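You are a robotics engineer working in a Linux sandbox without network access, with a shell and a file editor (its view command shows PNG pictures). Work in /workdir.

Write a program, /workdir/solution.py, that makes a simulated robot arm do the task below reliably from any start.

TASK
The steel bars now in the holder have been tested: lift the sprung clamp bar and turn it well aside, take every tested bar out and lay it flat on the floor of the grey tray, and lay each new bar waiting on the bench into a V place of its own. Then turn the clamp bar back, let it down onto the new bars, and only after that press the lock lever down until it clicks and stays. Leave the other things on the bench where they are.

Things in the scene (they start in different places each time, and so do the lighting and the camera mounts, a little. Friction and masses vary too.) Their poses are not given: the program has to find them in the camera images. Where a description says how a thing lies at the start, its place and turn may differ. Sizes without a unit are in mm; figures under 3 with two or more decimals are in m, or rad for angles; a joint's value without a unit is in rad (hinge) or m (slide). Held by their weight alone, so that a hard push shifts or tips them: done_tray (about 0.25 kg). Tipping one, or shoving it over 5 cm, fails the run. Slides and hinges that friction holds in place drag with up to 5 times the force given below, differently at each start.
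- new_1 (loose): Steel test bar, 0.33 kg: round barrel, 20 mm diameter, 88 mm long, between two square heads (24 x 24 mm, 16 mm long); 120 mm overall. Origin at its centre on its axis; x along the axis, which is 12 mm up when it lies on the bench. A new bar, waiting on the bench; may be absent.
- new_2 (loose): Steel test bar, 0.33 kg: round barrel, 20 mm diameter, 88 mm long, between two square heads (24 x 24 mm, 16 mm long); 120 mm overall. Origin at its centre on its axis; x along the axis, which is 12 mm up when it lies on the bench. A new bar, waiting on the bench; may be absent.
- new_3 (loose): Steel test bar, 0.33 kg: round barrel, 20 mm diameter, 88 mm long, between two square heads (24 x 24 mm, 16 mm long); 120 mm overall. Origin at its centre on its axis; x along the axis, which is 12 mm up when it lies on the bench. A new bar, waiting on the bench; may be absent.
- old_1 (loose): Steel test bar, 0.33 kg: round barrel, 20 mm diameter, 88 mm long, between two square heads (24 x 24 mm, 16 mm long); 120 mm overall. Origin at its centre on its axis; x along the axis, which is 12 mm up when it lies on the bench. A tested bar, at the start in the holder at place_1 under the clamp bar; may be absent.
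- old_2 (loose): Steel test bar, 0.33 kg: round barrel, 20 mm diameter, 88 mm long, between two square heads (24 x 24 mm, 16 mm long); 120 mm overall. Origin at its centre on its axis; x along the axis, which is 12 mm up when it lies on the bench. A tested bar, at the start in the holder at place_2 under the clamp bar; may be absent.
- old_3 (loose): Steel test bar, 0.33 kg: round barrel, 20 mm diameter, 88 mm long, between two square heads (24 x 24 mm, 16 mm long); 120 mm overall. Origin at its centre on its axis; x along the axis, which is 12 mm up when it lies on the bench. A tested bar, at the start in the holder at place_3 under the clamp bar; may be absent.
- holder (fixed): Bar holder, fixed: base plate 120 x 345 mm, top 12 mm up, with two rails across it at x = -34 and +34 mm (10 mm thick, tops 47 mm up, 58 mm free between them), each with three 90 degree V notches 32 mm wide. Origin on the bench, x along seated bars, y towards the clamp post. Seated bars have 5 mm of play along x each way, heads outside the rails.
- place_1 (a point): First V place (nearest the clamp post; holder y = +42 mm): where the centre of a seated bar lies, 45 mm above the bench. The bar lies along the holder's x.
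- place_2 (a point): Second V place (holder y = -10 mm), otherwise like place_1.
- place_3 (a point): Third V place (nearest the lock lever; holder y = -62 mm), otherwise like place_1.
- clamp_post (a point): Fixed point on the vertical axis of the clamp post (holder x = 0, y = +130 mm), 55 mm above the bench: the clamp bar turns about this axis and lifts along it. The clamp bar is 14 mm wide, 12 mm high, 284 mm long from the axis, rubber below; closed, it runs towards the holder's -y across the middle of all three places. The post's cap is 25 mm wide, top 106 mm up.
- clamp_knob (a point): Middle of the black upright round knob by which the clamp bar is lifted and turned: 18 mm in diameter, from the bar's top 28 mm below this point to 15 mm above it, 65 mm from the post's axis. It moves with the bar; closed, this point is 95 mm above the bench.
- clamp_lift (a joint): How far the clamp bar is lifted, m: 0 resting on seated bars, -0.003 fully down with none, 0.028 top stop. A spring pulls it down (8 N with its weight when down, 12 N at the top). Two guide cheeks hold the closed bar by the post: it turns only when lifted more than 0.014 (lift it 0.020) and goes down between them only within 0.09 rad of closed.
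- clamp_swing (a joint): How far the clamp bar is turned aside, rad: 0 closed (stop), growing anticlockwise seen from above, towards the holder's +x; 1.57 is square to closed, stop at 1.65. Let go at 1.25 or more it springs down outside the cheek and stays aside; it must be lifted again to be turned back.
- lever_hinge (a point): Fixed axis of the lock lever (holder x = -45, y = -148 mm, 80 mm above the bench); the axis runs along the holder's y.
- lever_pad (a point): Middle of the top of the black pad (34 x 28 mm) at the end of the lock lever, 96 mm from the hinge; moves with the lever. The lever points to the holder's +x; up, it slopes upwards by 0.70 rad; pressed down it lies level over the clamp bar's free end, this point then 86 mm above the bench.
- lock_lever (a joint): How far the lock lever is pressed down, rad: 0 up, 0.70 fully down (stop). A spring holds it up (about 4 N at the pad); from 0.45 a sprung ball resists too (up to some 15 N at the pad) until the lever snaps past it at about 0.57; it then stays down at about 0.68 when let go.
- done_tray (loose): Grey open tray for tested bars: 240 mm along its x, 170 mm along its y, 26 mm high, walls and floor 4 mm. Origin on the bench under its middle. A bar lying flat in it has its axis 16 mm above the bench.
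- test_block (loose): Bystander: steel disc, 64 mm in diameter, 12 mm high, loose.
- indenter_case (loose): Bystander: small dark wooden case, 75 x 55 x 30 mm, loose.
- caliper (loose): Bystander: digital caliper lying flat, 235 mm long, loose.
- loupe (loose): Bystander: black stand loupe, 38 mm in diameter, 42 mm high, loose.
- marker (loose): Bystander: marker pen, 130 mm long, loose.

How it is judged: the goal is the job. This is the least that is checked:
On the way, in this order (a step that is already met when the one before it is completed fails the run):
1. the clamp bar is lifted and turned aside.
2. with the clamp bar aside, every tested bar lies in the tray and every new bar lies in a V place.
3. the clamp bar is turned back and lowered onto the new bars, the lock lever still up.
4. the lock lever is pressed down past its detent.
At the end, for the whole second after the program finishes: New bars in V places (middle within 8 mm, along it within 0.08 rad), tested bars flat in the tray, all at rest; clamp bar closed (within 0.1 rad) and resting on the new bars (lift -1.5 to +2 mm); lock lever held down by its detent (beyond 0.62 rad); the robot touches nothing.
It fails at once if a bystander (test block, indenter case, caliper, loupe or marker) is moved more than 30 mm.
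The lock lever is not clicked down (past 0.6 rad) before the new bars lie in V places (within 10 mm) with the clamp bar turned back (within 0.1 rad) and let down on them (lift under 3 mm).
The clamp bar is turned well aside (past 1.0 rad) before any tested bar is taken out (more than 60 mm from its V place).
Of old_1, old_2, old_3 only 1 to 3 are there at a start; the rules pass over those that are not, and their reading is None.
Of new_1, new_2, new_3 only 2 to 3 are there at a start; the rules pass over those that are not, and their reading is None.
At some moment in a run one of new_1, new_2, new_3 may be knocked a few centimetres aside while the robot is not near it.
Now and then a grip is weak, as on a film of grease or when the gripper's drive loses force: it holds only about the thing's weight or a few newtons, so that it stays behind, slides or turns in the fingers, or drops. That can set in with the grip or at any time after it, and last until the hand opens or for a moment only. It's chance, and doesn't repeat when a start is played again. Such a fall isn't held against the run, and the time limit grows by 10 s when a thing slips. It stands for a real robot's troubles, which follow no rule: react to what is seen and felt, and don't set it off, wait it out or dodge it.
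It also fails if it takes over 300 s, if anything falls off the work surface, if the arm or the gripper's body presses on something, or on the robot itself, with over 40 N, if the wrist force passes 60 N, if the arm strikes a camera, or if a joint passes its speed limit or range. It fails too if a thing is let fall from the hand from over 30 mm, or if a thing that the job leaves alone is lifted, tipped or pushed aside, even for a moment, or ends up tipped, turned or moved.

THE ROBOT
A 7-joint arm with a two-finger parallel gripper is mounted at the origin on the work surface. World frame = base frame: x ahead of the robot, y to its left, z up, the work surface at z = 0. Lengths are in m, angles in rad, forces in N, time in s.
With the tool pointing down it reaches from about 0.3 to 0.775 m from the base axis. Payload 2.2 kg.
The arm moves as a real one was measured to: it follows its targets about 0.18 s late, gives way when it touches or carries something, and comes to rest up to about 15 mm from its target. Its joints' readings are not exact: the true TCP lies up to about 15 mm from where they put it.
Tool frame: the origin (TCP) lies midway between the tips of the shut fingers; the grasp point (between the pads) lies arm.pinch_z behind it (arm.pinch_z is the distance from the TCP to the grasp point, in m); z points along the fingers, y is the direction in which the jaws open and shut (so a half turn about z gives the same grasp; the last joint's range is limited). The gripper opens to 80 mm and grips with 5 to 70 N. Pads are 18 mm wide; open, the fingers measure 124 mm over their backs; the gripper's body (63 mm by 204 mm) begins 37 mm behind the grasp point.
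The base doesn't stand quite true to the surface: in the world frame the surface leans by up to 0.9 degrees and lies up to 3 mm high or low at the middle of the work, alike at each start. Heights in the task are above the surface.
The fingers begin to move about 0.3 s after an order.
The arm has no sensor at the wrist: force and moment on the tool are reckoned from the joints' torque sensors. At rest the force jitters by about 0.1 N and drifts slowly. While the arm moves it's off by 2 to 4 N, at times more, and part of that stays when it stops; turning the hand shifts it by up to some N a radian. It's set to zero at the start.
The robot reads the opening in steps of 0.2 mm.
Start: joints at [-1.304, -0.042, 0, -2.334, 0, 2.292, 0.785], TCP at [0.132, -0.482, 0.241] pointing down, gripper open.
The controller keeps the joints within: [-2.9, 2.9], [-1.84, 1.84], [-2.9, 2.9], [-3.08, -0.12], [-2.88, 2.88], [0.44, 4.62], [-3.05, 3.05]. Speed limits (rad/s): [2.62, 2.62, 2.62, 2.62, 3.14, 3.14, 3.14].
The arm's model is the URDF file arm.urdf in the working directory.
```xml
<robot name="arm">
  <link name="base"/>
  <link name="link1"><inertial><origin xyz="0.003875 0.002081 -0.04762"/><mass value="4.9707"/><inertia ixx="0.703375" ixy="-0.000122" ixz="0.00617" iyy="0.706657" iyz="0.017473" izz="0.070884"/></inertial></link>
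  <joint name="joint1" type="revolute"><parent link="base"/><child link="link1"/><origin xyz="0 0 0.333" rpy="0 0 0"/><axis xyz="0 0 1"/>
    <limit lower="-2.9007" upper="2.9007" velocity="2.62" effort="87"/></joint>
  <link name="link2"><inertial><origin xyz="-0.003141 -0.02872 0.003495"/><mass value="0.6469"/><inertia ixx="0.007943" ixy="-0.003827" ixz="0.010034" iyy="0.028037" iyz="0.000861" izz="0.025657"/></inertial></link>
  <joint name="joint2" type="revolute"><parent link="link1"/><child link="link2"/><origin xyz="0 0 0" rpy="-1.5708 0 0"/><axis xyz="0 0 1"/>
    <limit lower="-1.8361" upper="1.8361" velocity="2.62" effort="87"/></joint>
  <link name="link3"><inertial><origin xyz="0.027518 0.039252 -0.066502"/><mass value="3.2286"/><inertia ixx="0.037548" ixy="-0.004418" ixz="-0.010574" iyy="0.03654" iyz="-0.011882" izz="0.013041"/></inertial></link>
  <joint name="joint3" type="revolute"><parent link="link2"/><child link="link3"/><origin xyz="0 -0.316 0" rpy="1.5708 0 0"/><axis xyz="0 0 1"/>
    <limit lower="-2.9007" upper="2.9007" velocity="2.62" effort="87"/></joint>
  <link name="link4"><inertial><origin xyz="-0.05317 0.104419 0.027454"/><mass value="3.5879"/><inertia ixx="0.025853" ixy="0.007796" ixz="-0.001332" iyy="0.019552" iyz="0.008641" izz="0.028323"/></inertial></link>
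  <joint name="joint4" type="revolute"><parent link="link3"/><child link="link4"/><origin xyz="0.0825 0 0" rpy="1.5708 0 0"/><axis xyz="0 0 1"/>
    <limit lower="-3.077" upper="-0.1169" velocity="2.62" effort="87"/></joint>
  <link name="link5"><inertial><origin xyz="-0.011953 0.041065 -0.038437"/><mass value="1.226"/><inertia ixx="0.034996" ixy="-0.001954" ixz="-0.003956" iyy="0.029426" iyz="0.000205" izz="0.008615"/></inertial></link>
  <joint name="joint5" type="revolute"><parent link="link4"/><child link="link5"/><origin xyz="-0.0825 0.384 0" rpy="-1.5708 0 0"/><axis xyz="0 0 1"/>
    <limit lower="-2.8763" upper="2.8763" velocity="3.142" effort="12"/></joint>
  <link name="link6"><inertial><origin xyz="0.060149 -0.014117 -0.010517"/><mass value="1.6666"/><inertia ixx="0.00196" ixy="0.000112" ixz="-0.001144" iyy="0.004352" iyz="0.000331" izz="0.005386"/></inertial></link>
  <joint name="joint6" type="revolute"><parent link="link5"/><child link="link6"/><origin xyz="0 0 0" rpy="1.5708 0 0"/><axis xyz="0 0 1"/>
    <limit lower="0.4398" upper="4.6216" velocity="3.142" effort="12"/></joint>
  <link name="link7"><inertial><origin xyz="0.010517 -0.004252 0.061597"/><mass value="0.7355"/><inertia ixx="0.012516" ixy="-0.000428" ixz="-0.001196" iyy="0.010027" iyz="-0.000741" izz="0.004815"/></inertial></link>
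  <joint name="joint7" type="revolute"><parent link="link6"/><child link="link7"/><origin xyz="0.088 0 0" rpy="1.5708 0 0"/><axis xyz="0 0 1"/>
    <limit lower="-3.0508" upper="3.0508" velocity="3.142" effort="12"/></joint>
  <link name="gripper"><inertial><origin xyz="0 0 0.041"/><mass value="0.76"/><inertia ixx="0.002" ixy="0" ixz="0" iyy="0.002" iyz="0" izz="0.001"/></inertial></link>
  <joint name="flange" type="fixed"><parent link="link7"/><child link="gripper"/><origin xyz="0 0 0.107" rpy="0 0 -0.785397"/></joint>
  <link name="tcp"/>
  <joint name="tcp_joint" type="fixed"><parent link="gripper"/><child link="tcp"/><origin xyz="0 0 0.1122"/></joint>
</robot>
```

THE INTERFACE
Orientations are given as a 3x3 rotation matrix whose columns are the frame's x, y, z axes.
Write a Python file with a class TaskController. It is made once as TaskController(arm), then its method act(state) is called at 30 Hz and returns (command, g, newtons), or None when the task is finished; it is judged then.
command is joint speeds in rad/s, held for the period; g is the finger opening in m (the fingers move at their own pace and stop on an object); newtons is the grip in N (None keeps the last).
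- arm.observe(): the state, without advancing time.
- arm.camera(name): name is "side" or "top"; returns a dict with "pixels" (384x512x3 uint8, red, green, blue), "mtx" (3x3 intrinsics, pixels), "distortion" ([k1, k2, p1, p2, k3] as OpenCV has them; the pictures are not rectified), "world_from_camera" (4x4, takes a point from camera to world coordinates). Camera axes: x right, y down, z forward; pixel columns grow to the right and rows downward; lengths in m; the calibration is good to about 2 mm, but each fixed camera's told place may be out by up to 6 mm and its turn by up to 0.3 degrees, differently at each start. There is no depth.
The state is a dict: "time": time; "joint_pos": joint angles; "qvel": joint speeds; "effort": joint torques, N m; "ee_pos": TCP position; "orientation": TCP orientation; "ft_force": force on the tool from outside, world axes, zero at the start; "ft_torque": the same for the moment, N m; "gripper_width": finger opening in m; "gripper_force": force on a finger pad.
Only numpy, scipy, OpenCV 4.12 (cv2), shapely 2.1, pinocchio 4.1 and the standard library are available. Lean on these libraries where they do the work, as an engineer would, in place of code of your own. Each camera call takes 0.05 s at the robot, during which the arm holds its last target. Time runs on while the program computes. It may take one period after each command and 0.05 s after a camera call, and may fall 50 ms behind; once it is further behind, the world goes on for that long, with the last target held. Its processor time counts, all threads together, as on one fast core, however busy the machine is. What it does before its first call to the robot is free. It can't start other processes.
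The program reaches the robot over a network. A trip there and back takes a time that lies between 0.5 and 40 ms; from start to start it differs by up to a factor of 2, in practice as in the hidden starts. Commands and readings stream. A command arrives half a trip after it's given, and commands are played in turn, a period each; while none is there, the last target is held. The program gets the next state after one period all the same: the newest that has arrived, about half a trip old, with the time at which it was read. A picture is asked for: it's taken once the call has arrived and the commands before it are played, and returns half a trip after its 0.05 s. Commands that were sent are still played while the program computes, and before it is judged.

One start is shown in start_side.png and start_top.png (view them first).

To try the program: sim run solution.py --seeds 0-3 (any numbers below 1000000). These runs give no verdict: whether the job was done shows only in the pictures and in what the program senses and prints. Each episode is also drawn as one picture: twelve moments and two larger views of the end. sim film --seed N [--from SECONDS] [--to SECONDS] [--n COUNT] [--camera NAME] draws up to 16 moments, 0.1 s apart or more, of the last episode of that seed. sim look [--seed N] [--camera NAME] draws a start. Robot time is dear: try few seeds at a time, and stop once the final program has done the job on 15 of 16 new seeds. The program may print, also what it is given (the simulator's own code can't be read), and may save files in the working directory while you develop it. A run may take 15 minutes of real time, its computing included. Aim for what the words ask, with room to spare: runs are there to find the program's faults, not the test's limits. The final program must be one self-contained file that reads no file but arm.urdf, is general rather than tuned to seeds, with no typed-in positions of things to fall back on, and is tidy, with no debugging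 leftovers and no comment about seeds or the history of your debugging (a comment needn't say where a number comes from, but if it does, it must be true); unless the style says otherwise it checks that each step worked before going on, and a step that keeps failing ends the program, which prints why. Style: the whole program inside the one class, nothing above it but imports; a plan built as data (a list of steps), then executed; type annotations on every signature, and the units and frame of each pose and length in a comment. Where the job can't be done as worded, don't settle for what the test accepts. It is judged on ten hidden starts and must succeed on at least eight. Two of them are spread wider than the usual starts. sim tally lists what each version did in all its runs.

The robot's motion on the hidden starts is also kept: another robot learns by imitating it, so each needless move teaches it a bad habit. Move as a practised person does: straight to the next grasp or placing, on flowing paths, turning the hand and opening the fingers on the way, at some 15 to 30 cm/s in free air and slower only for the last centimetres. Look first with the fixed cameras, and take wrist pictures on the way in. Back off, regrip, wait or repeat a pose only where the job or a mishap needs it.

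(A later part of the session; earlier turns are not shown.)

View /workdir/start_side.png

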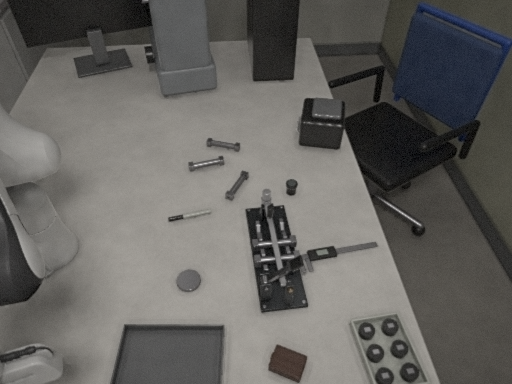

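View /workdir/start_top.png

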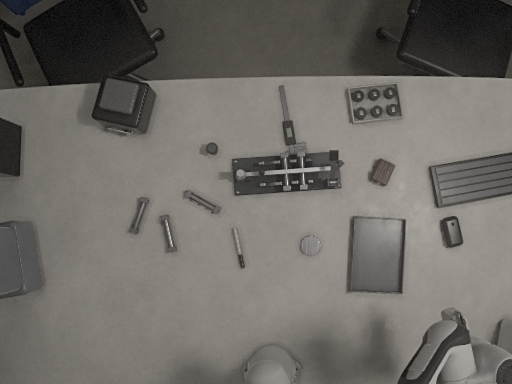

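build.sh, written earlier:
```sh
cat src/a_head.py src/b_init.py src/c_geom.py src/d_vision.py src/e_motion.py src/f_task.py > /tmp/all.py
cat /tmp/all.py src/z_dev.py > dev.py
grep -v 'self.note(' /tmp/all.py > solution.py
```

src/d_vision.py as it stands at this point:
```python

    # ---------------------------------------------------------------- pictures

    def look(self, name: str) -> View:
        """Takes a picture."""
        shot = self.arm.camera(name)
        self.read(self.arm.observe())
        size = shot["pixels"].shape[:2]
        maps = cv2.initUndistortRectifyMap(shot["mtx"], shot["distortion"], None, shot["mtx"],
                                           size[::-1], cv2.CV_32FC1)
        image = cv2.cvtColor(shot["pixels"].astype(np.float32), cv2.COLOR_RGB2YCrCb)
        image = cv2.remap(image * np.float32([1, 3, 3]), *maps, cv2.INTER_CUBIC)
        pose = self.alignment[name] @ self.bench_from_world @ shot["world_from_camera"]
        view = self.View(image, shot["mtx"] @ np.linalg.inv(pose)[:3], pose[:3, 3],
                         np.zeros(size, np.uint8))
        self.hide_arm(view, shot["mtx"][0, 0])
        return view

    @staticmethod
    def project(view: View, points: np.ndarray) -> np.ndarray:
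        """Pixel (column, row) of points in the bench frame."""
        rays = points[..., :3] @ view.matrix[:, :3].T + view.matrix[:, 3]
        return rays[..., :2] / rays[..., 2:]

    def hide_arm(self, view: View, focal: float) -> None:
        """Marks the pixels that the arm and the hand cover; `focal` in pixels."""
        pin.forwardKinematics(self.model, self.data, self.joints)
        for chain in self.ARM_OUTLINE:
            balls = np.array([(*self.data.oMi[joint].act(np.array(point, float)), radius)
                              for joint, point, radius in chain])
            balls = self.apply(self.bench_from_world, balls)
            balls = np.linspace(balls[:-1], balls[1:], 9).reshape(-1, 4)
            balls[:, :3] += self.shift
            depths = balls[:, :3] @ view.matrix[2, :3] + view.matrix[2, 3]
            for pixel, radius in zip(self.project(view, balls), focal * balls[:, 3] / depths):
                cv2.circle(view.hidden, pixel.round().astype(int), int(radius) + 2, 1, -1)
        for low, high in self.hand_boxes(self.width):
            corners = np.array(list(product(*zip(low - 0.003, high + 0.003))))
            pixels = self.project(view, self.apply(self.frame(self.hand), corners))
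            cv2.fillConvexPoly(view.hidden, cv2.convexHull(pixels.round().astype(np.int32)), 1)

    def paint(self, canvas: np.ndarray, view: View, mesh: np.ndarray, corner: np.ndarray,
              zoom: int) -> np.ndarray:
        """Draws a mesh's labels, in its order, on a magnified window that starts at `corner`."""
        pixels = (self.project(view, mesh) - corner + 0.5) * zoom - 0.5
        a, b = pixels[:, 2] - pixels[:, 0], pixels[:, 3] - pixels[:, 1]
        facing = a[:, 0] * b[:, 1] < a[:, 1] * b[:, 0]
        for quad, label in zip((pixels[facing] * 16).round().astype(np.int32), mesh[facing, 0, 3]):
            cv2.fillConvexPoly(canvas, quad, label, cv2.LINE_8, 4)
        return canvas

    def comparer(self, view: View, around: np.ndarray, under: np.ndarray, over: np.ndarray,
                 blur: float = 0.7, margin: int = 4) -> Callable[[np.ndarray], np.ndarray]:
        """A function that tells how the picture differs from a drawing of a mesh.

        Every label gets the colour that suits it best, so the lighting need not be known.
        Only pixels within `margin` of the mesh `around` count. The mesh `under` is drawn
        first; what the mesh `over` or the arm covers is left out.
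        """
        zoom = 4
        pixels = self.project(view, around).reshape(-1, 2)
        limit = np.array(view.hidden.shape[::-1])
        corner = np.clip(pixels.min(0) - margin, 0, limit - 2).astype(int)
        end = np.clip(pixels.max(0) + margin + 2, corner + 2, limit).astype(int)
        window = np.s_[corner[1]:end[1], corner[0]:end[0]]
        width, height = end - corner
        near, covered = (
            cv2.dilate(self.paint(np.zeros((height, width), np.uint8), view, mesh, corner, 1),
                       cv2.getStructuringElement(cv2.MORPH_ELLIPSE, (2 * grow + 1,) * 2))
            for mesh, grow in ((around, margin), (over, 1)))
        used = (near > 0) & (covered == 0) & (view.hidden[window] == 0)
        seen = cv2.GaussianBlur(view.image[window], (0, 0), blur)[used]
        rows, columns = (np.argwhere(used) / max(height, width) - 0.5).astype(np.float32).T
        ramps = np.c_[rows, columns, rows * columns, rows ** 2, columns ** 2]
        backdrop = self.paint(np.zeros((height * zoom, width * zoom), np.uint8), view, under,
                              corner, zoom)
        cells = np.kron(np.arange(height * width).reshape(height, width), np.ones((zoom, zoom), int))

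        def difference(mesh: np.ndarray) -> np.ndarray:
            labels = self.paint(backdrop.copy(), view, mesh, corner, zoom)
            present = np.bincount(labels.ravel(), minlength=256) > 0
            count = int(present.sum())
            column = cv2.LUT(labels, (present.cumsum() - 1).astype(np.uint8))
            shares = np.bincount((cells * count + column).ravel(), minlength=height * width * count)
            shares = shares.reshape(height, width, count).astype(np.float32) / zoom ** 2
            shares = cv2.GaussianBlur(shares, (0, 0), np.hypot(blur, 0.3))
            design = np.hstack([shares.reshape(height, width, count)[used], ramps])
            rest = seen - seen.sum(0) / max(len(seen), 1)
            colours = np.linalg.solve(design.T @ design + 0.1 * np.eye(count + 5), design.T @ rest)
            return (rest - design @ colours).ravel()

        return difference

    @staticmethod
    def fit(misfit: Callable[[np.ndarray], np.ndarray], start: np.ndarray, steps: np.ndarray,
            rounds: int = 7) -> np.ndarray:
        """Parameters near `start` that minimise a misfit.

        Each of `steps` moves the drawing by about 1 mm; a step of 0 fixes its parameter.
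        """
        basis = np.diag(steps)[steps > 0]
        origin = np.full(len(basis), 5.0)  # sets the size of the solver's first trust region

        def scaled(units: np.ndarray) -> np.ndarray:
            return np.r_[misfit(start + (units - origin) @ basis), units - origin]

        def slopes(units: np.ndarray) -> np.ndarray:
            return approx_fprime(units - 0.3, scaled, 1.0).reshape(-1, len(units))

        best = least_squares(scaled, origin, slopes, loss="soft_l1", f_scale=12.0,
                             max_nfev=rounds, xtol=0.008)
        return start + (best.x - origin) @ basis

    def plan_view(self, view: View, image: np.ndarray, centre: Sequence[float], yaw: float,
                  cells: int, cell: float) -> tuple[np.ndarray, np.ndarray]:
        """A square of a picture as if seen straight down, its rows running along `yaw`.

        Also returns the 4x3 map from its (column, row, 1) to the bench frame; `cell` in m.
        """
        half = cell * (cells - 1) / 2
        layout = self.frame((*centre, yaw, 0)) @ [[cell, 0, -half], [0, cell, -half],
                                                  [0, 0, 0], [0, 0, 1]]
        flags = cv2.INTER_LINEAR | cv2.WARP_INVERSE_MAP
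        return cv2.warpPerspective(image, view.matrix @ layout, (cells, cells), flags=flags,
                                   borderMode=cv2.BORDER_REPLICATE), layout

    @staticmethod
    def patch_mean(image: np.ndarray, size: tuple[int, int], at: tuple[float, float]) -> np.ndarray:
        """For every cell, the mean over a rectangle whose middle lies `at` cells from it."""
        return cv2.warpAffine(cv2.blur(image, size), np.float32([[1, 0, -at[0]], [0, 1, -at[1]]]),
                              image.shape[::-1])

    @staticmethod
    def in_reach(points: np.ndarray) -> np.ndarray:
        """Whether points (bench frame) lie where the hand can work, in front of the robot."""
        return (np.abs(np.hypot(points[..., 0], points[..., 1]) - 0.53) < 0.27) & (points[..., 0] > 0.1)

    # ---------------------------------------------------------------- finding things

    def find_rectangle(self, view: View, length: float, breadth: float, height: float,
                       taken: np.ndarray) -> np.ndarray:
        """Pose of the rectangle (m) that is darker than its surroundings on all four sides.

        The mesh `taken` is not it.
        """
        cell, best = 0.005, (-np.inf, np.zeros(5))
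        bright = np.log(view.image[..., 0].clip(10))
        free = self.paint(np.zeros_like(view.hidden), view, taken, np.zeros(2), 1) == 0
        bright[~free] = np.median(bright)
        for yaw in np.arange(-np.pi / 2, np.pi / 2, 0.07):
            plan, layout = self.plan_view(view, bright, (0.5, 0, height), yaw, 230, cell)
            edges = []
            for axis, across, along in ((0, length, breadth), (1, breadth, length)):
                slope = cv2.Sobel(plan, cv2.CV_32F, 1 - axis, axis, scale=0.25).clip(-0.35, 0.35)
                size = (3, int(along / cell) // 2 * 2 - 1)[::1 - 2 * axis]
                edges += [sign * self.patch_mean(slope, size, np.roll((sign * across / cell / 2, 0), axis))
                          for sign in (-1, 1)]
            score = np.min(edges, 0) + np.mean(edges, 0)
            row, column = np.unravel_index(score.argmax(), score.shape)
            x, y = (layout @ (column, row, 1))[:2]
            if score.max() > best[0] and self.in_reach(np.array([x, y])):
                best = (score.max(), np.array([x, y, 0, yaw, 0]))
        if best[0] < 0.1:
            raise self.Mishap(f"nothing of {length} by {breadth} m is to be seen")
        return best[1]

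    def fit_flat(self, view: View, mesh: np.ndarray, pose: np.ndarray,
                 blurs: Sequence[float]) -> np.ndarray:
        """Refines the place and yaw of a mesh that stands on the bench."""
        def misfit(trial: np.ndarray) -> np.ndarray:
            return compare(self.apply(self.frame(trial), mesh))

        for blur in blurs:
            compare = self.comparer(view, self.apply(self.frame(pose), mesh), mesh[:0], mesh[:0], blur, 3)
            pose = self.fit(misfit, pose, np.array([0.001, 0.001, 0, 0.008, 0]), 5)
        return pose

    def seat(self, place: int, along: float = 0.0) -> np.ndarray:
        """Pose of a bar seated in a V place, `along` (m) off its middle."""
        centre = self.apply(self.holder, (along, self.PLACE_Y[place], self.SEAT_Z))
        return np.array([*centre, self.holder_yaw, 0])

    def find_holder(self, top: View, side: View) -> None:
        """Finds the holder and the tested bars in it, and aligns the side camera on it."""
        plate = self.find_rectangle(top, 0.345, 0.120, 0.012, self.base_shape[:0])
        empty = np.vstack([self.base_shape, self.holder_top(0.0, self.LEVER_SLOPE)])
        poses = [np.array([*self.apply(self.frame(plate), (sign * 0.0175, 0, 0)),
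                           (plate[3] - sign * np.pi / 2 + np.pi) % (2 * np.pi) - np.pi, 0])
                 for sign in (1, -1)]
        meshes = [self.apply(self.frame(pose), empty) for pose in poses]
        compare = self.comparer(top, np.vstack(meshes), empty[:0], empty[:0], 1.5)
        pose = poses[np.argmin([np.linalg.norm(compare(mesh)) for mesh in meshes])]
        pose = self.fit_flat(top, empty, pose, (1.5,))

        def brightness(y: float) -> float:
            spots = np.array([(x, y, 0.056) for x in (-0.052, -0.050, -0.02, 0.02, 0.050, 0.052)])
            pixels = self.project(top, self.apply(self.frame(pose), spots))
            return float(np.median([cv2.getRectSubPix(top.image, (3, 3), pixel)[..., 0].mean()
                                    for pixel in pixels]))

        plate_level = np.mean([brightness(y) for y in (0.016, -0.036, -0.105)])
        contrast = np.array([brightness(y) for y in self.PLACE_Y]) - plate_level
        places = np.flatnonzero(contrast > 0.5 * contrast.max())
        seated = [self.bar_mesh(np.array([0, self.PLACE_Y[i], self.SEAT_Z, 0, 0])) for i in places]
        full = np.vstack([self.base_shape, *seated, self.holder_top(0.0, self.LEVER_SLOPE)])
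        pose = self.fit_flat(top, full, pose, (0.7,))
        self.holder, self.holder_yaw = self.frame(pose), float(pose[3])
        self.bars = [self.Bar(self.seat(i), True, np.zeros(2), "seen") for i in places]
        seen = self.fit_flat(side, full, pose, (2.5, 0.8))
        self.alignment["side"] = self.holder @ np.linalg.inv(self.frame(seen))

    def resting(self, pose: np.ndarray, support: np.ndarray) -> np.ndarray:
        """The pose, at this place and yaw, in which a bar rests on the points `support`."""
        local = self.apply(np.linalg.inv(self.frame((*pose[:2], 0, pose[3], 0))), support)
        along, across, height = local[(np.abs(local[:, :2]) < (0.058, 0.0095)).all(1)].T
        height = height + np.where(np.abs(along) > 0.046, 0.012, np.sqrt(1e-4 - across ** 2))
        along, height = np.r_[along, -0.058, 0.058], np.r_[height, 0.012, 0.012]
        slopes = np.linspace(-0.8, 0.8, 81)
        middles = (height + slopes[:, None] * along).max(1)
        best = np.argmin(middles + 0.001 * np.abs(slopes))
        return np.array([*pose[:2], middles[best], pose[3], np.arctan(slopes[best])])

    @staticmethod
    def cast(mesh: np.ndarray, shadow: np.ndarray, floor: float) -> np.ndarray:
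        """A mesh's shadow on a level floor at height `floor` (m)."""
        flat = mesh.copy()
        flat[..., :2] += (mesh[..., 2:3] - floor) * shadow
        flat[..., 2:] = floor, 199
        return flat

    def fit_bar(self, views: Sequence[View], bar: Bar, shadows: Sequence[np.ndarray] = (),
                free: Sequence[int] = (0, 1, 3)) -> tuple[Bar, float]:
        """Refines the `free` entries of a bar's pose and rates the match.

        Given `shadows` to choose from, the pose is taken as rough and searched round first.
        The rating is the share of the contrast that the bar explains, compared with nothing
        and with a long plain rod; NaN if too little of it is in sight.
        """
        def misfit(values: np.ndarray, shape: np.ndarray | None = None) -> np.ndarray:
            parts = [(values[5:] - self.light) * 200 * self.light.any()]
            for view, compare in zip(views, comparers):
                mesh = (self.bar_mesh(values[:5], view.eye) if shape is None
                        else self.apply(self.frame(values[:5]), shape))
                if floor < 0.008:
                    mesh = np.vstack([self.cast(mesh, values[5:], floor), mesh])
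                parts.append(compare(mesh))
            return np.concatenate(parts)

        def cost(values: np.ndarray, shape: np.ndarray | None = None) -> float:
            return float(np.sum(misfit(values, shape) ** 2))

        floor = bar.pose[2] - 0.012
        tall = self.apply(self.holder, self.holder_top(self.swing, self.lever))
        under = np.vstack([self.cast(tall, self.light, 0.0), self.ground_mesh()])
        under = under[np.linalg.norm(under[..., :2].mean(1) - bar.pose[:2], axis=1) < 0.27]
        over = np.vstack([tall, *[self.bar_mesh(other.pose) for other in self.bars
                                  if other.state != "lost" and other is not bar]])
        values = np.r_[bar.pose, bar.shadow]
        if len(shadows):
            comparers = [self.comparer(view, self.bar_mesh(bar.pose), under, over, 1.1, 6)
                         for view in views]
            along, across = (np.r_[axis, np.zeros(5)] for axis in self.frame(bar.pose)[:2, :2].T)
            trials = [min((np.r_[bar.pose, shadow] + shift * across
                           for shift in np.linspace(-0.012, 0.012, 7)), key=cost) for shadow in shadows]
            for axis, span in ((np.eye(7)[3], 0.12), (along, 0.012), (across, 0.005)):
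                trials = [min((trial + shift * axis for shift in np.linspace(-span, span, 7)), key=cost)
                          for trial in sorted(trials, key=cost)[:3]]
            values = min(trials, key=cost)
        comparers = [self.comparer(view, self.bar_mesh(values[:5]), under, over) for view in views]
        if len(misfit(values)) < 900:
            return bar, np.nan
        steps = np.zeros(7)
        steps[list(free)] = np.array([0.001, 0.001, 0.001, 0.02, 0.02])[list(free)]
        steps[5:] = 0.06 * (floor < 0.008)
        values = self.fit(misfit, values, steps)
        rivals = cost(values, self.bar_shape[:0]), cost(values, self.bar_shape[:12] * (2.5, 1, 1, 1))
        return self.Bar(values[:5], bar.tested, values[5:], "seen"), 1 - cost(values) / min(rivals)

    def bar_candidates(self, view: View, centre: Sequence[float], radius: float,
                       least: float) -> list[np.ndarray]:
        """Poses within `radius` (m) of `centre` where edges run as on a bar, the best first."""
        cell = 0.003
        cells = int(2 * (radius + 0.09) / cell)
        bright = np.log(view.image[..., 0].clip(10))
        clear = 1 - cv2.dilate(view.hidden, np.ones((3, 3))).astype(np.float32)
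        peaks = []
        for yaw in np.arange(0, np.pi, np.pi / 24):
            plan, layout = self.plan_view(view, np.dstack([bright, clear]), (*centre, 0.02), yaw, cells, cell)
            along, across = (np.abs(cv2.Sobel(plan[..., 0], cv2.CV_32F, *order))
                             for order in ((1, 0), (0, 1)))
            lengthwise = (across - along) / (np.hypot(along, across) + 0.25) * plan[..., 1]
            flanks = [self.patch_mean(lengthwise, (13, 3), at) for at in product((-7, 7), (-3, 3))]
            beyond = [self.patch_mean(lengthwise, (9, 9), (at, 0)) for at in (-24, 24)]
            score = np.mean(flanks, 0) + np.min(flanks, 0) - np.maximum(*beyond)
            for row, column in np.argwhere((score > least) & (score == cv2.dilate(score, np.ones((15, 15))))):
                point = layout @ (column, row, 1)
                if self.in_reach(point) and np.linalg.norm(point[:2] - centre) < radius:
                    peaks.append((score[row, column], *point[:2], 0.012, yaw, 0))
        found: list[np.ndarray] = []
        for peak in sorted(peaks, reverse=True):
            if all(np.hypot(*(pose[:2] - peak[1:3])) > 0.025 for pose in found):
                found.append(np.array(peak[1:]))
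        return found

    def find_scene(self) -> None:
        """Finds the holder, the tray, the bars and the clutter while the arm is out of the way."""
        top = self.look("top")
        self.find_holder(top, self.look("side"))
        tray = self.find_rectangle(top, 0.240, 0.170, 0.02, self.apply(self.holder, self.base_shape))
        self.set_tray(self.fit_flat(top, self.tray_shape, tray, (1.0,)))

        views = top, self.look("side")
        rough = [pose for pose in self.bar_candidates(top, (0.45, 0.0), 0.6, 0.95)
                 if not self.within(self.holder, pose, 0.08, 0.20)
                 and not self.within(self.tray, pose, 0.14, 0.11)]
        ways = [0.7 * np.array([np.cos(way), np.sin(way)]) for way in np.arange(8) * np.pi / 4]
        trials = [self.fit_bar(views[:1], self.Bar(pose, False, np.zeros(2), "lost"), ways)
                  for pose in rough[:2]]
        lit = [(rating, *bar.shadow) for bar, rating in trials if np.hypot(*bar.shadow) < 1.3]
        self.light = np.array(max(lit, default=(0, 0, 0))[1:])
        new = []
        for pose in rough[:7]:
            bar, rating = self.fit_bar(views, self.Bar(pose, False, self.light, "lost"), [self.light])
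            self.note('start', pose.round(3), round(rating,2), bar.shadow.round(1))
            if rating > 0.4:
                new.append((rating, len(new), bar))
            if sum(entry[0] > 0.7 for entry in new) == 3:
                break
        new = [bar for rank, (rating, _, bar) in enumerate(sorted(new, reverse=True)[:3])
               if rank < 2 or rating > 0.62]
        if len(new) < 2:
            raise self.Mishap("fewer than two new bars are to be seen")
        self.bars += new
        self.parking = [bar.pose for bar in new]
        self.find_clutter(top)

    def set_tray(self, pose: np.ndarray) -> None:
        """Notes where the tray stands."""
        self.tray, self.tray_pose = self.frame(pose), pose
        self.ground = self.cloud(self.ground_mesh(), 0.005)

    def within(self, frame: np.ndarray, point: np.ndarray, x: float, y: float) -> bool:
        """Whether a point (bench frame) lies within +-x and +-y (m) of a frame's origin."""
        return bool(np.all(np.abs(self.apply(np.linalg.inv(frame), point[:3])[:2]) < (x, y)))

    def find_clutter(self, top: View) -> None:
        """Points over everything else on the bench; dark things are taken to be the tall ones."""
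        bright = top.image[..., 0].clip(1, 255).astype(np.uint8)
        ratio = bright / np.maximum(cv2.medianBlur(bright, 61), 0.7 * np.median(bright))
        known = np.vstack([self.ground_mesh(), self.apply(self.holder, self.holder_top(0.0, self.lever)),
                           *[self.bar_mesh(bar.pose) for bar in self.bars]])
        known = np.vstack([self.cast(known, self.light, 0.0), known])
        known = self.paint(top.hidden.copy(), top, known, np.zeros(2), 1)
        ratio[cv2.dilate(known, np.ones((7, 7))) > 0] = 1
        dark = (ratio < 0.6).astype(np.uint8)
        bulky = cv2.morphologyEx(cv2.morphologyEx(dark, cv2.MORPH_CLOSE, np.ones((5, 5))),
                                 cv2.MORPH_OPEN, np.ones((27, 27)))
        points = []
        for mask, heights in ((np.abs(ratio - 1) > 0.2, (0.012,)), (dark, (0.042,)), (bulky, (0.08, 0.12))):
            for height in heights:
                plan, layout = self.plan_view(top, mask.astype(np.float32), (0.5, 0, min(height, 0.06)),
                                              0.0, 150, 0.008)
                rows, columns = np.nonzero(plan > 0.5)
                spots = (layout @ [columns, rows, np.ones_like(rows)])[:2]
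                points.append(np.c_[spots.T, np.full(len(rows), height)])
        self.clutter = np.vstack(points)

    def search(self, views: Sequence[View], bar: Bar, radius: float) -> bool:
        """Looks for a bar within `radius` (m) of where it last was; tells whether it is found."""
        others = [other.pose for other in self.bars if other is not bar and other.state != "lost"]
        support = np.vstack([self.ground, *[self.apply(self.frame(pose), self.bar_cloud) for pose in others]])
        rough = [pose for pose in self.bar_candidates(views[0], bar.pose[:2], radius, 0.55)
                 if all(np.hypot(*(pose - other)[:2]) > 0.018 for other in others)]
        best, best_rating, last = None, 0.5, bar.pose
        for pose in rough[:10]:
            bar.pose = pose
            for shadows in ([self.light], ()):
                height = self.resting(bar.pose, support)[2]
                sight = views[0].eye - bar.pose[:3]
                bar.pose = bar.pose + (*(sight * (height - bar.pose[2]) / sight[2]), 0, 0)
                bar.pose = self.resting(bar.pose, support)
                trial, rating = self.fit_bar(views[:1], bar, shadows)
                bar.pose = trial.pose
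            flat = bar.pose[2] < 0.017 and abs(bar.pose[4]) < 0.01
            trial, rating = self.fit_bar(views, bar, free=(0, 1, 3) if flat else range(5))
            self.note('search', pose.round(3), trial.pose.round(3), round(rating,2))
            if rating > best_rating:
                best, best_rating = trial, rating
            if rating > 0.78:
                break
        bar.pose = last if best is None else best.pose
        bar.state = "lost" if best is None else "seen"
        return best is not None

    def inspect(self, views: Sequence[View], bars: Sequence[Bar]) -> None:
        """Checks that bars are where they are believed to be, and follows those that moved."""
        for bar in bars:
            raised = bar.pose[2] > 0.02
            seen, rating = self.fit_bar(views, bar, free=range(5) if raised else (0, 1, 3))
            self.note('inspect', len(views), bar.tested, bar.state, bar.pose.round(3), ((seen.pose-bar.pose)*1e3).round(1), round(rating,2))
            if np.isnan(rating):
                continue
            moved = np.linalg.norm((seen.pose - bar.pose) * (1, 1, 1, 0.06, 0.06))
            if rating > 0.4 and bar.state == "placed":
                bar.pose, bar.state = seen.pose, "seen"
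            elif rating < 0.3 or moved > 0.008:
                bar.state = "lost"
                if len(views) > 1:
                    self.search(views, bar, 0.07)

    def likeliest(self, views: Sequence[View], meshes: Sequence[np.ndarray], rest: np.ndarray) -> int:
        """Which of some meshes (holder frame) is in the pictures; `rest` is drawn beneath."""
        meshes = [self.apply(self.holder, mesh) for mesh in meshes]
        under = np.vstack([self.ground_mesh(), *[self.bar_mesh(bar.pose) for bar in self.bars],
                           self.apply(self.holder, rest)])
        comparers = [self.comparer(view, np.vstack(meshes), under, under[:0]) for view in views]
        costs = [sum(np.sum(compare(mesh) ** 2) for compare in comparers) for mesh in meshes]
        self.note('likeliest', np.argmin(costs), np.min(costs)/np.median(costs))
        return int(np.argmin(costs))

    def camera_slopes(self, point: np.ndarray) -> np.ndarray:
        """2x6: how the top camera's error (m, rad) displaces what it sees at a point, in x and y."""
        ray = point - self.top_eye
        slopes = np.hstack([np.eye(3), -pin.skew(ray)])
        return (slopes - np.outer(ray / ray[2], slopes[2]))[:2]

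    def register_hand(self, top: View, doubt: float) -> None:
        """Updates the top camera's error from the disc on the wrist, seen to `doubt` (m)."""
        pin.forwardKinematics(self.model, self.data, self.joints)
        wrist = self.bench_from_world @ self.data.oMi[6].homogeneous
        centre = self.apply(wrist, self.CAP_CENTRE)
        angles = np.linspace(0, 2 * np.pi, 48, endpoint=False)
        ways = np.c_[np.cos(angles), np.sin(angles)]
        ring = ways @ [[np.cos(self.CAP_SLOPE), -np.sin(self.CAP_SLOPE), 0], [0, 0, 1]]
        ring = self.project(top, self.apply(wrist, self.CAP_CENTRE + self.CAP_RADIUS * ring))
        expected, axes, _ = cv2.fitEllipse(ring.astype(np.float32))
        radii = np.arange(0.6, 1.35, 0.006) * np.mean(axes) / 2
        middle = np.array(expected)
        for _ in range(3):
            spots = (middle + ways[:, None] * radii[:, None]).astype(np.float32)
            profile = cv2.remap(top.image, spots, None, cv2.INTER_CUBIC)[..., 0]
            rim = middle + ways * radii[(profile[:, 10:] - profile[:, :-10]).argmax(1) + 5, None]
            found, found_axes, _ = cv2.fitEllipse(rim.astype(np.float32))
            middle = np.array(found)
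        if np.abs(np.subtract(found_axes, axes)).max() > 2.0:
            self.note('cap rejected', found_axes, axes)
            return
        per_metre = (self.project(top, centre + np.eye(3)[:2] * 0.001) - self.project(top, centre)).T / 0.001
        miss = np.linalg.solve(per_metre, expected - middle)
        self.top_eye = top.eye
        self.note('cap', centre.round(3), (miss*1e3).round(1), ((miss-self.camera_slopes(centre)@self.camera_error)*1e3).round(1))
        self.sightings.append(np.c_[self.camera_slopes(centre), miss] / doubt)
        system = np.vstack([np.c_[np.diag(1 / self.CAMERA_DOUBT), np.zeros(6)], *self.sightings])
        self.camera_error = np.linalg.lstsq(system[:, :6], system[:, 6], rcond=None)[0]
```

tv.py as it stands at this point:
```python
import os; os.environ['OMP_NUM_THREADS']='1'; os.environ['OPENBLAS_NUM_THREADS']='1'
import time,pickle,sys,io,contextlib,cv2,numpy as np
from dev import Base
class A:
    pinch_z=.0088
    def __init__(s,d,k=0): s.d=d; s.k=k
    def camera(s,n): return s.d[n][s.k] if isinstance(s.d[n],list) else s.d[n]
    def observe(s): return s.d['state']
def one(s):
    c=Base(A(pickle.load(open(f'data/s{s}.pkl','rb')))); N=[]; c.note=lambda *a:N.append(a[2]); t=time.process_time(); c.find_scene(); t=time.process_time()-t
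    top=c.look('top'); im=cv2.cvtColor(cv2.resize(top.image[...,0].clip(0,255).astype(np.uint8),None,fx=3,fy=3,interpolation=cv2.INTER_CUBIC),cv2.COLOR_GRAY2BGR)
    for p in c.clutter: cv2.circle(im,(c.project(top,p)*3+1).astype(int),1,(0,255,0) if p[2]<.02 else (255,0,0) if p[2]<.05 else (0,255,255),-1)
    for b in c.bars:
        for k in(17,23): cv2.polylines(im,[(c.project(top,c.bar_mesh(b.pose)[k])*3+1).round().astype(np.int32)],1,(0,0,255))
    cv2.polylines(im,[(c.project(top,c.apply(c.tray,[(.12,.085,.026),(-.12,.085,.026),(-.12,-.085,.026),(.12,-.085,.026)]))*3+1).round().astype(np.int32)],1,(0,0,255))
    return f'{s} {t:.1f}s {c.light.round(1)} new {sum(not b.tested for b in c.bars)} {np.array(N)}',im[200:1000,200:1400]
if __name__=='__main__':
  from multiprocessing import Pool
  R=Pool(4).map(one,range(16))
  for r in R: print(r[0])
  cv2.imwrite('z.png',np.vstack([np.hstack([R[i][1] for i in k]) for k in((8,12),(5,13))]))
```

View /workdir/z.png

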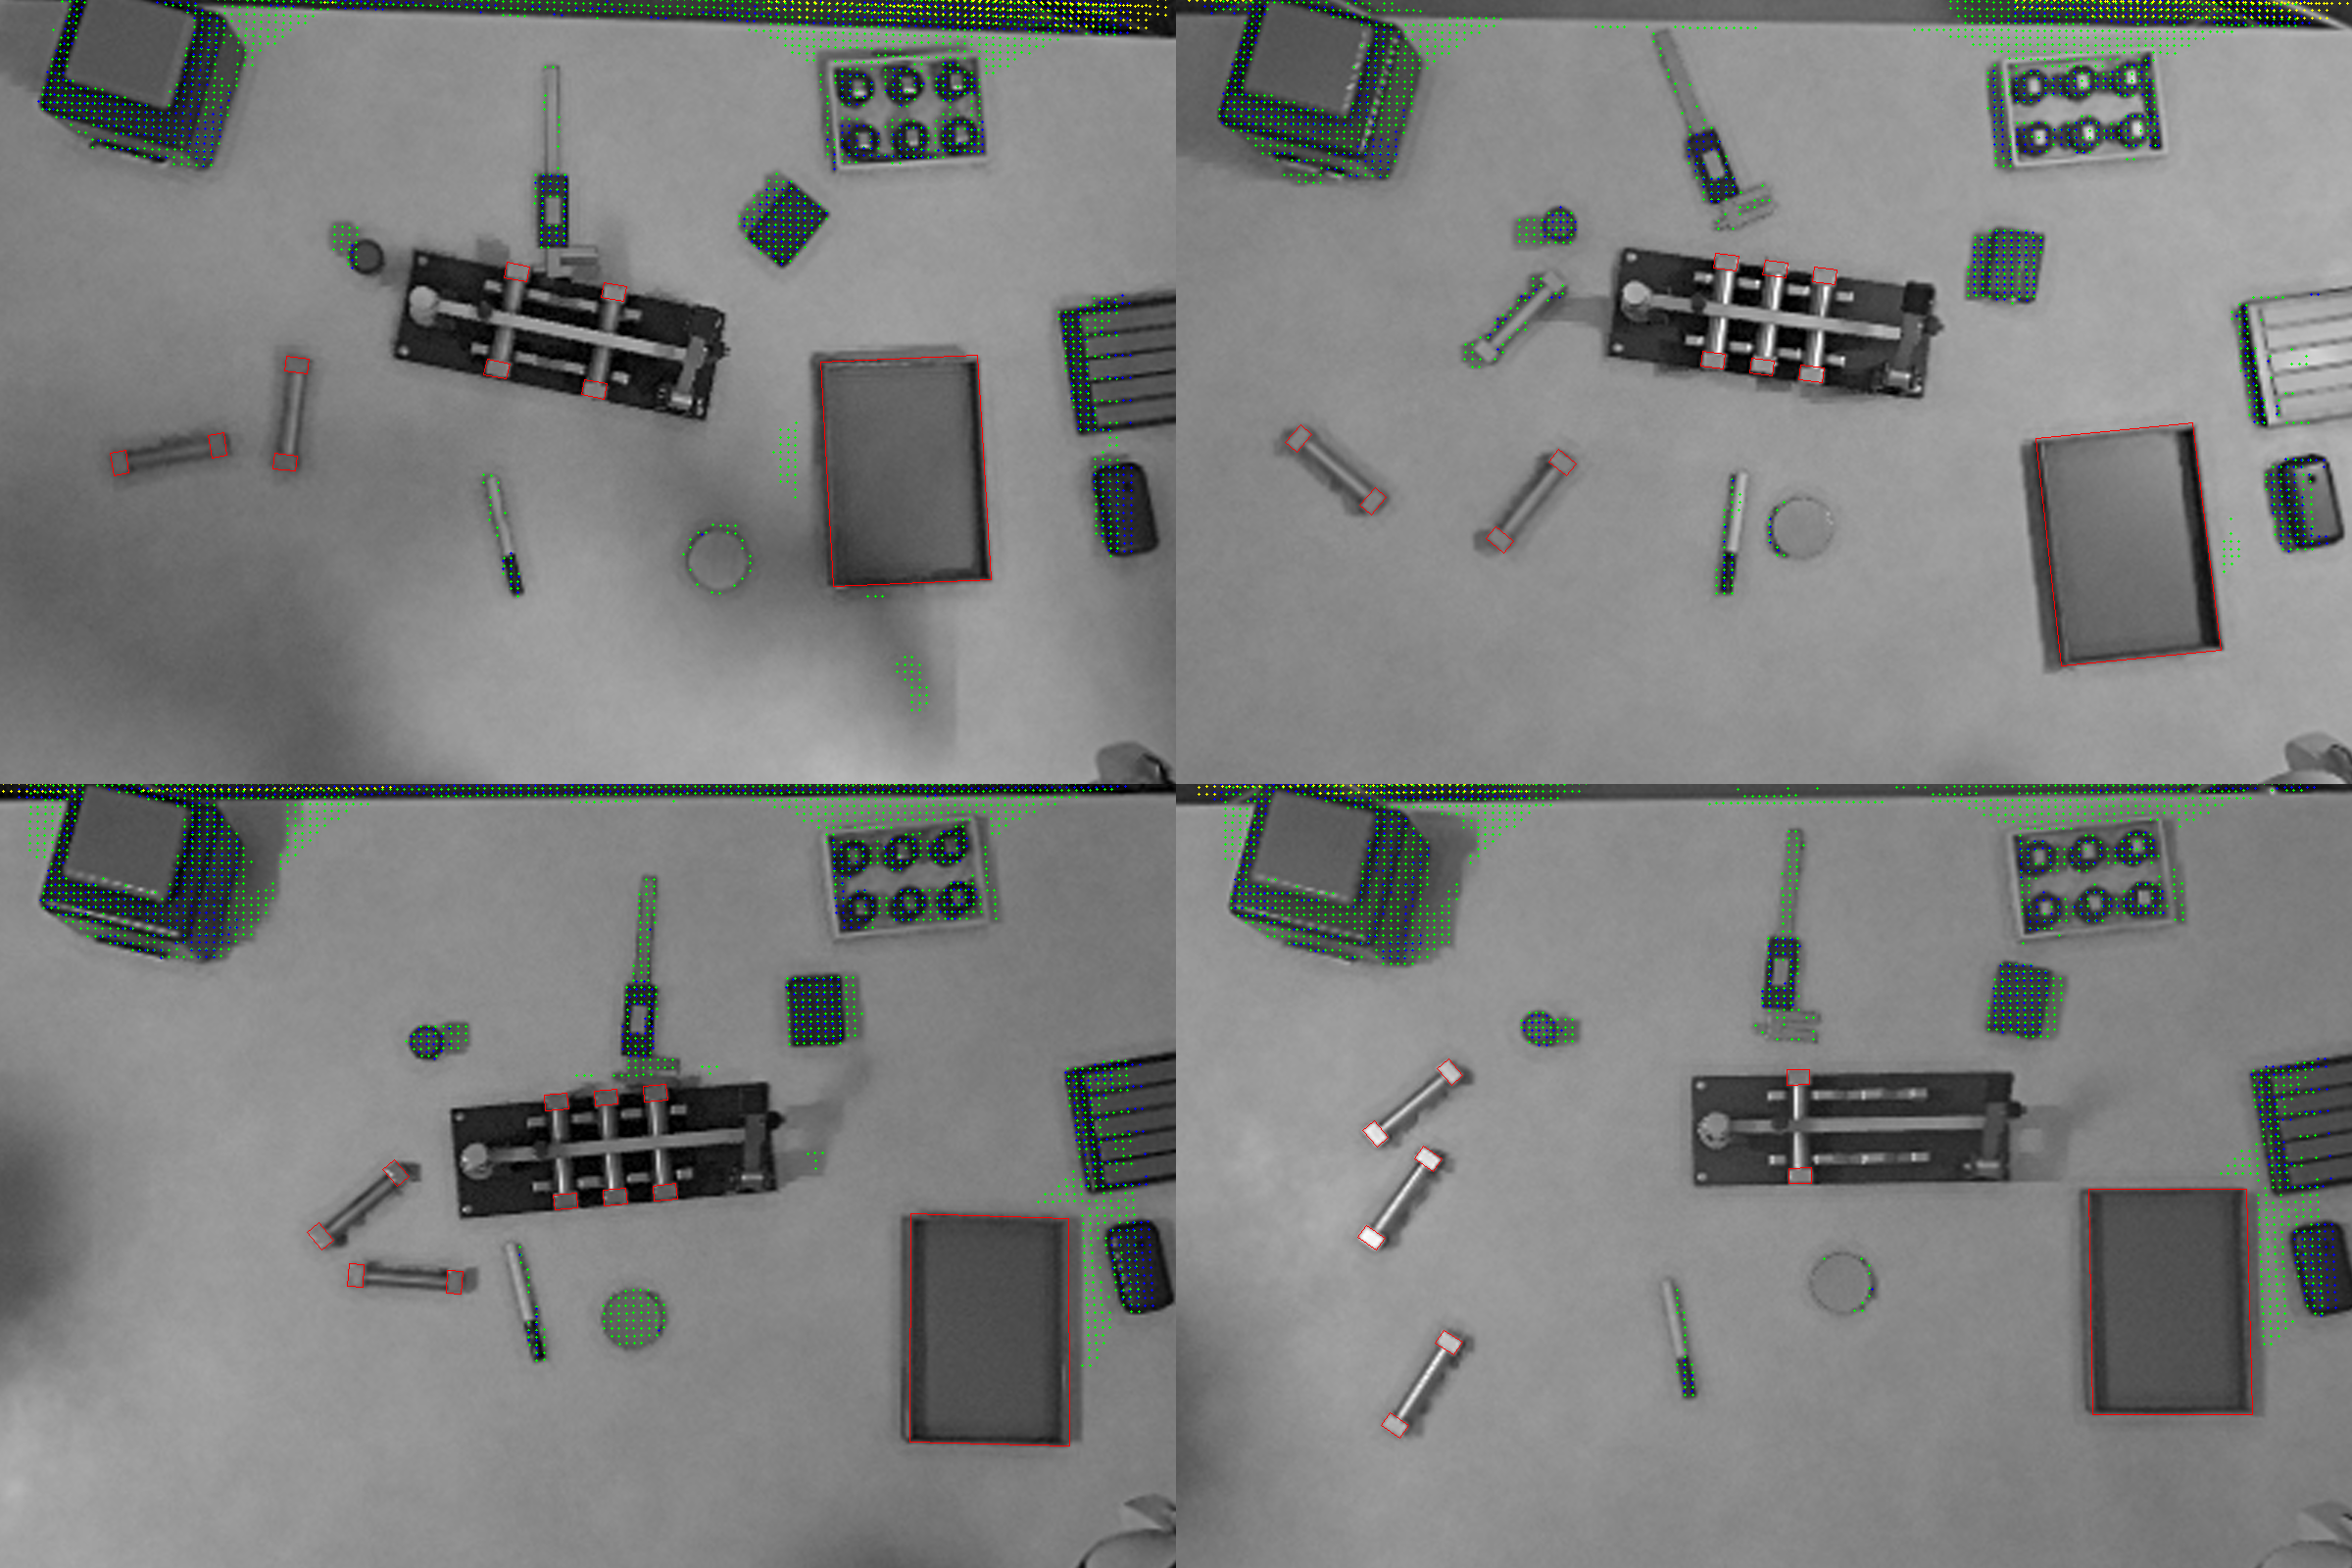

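```bash
cd /workdir; python - <<'E'
s=open('src/d_vision.py').read()
a=s.index("        known = np.vstack([self.ground_mesh()"); b=s.index("    def search(")
s=s[:a]+'''        bars = np.vstack([self.bar_mesh(bar.pose) for bar in self.bars])
        fixed = np.vstack([self.ground_mesh(), self.apply(self.holder, self.holder_top(0.0, self.lever))])
        known = np.vstack([self.cast(bars, self.light, 0.0), bars, fixed])
        points = []
        for mask, height in ((np.abs(ratio - 1) > 0.2, 0.012), (ratio < 0.6, 0.042)):
            shadows = self.cast(fixed, self.light, 0.0) if height < 0.02 else fixed
            explained = self.paint(top.hidden.copy(), top, np.vstack([shadows, known]), np.zeros(2), 1)
            mask &= cv2.dilate(explained, np.ones((7, 7))) == 0
            plan, layout = self.plan_view(top, mask.astype(np.float32), (0.5, 0, height), 0.0, 150, 0.008)
            rows, columns = np.nonzero(plan > 0.4)
            points.append((layout @ [columns, rows, np.ones_like(rows)])[:3].T)
        self.clutter = np.vstack(points)

'''+s[b:]
s=s.replace("* 200 * self.light","* 100 * self.light")
s=s.replace("            return float(np.sum(misfit(values, shape) ** 2))","            return float(np.sum(np.log1p((misfit(values, shape) / 12) ** 2)))")
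s=s.replace("self.note('start', pose.round(3), round(rating,2), bar.shadow.round(1))","self.note('start', pose.round(2), round(rating,2), bar.shadow.round(1))")
open('src/d_vision.py','w').write(s)
s=open('tv.py').read()
s=s.replace("N.append(a[2])","N.append('%.2f%s'%(a[2],'' if a[1][1]>.17 else '(%.2f,%.2f)'%tuple(a[1][:2])))").replace("{np.array(N)}","{\" \".join(N)}")
open('tv.py','w').write(s)
E
sh build.sh; python tv.py
```

```text
0 1.8s [ 0.2 -0.5] new 2 0.65 0.70 0.29(0.57,-0.54) 0.09(0.39,0.07) 0.34(0.79,-0.04) 0.58(0.42,-0.58)
1 2.3s [ 0.7 -0.2] new 3 0.72 0.68 0.65 0.20(0.57,-0.53) 0.01(0.78,0.01) 0.15(0.34,0.07) 0.27(0.40,-0.55)
2 2.2s [-0.1 -0.6] new 2 0.61 0.75 0.72 0.23(0.57,-0.54) 0.11(0.41,0.06) 0.26(0.42,-0.56)
3 1.8s [-0.5 -0.5] new 2 0.62 0.60 0.19(0.57,-0.55) 0.15(0.33,0.00) 0.15(0.42,-0.58)
4 1.7s [0.7 0.3] new 2 0.71 0.82 0.37(0.56,-0.55) 0.29(0.41,-0.56) 0.17(0.32,0.16)
5 1.6s [ 0.1 -0.6] new 2 0.67 0.62 0.20(0.56,-0.54) 0.13(0.39,0.06) -0.03(0.79,-0.07)
6 1.4s [0.6 0.1] new 2 0.73 0.74 0.34(0.57,-0.55) 0.21(0.39,0.04) 0.16(0.41,-0.58)
7 1.8s [-0.8 -0.1] new 3 0.78 0.77 0.70 0.04(0.56,-0.55) 0.47(0.68,-0.12) 0.20(0.31,-0.02) 0.40(0.42,-0.56)
8 1.6s [0.5 0.5] new 2 0.61 0.19(0.56,-0.55) 0.58 0.14(0.41,-0.58) 0.17(0.38,0.07)
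9 2.0s [ 0.2 -0.5] new 3 0.73 0.73 0.66 0.25(0.57,-0.54) 0.01(0.40,0.04)
10 1.4s [ 0.5 -0.4] new 3 0.70 0.77 0.80
11 1.9s [0.6 0.5] new 2 0.67 0.64 -0.01(0.56,-0.55) 0.12(0.41,-0.57) 0.11(0.37,0.08) 0.06(0.77,-0.00)
12 1.8s [-0.2  0.9] new 2 -0.02(0.57,-0.53) 0.72 0.74 0.36(0.41,-0.57) 0.20(0.38,0.03) 0.53
13 1.7s [-0.1 -0.4] new 3 0.71 0.68 0.66 0.21(0.57,-0.54) 0.10(0.36,0.10) 0.54(0.42,-0.56) 0.48(0.71,-0.32)
14 1.9s [-0.5  0.4] new 3 0.77 0.69 0.70 0.06(0.56,-0.54) 0.37(0.42,-0.57) 0.09(0.41,0.02)
15 1.8s [-0.3  0.6] new 3 0.68 0.69 0.72 0.42(0.42,-0.57) 0.06(0.57,-0.53) 0.16 0.39(0.80,0.02)
```

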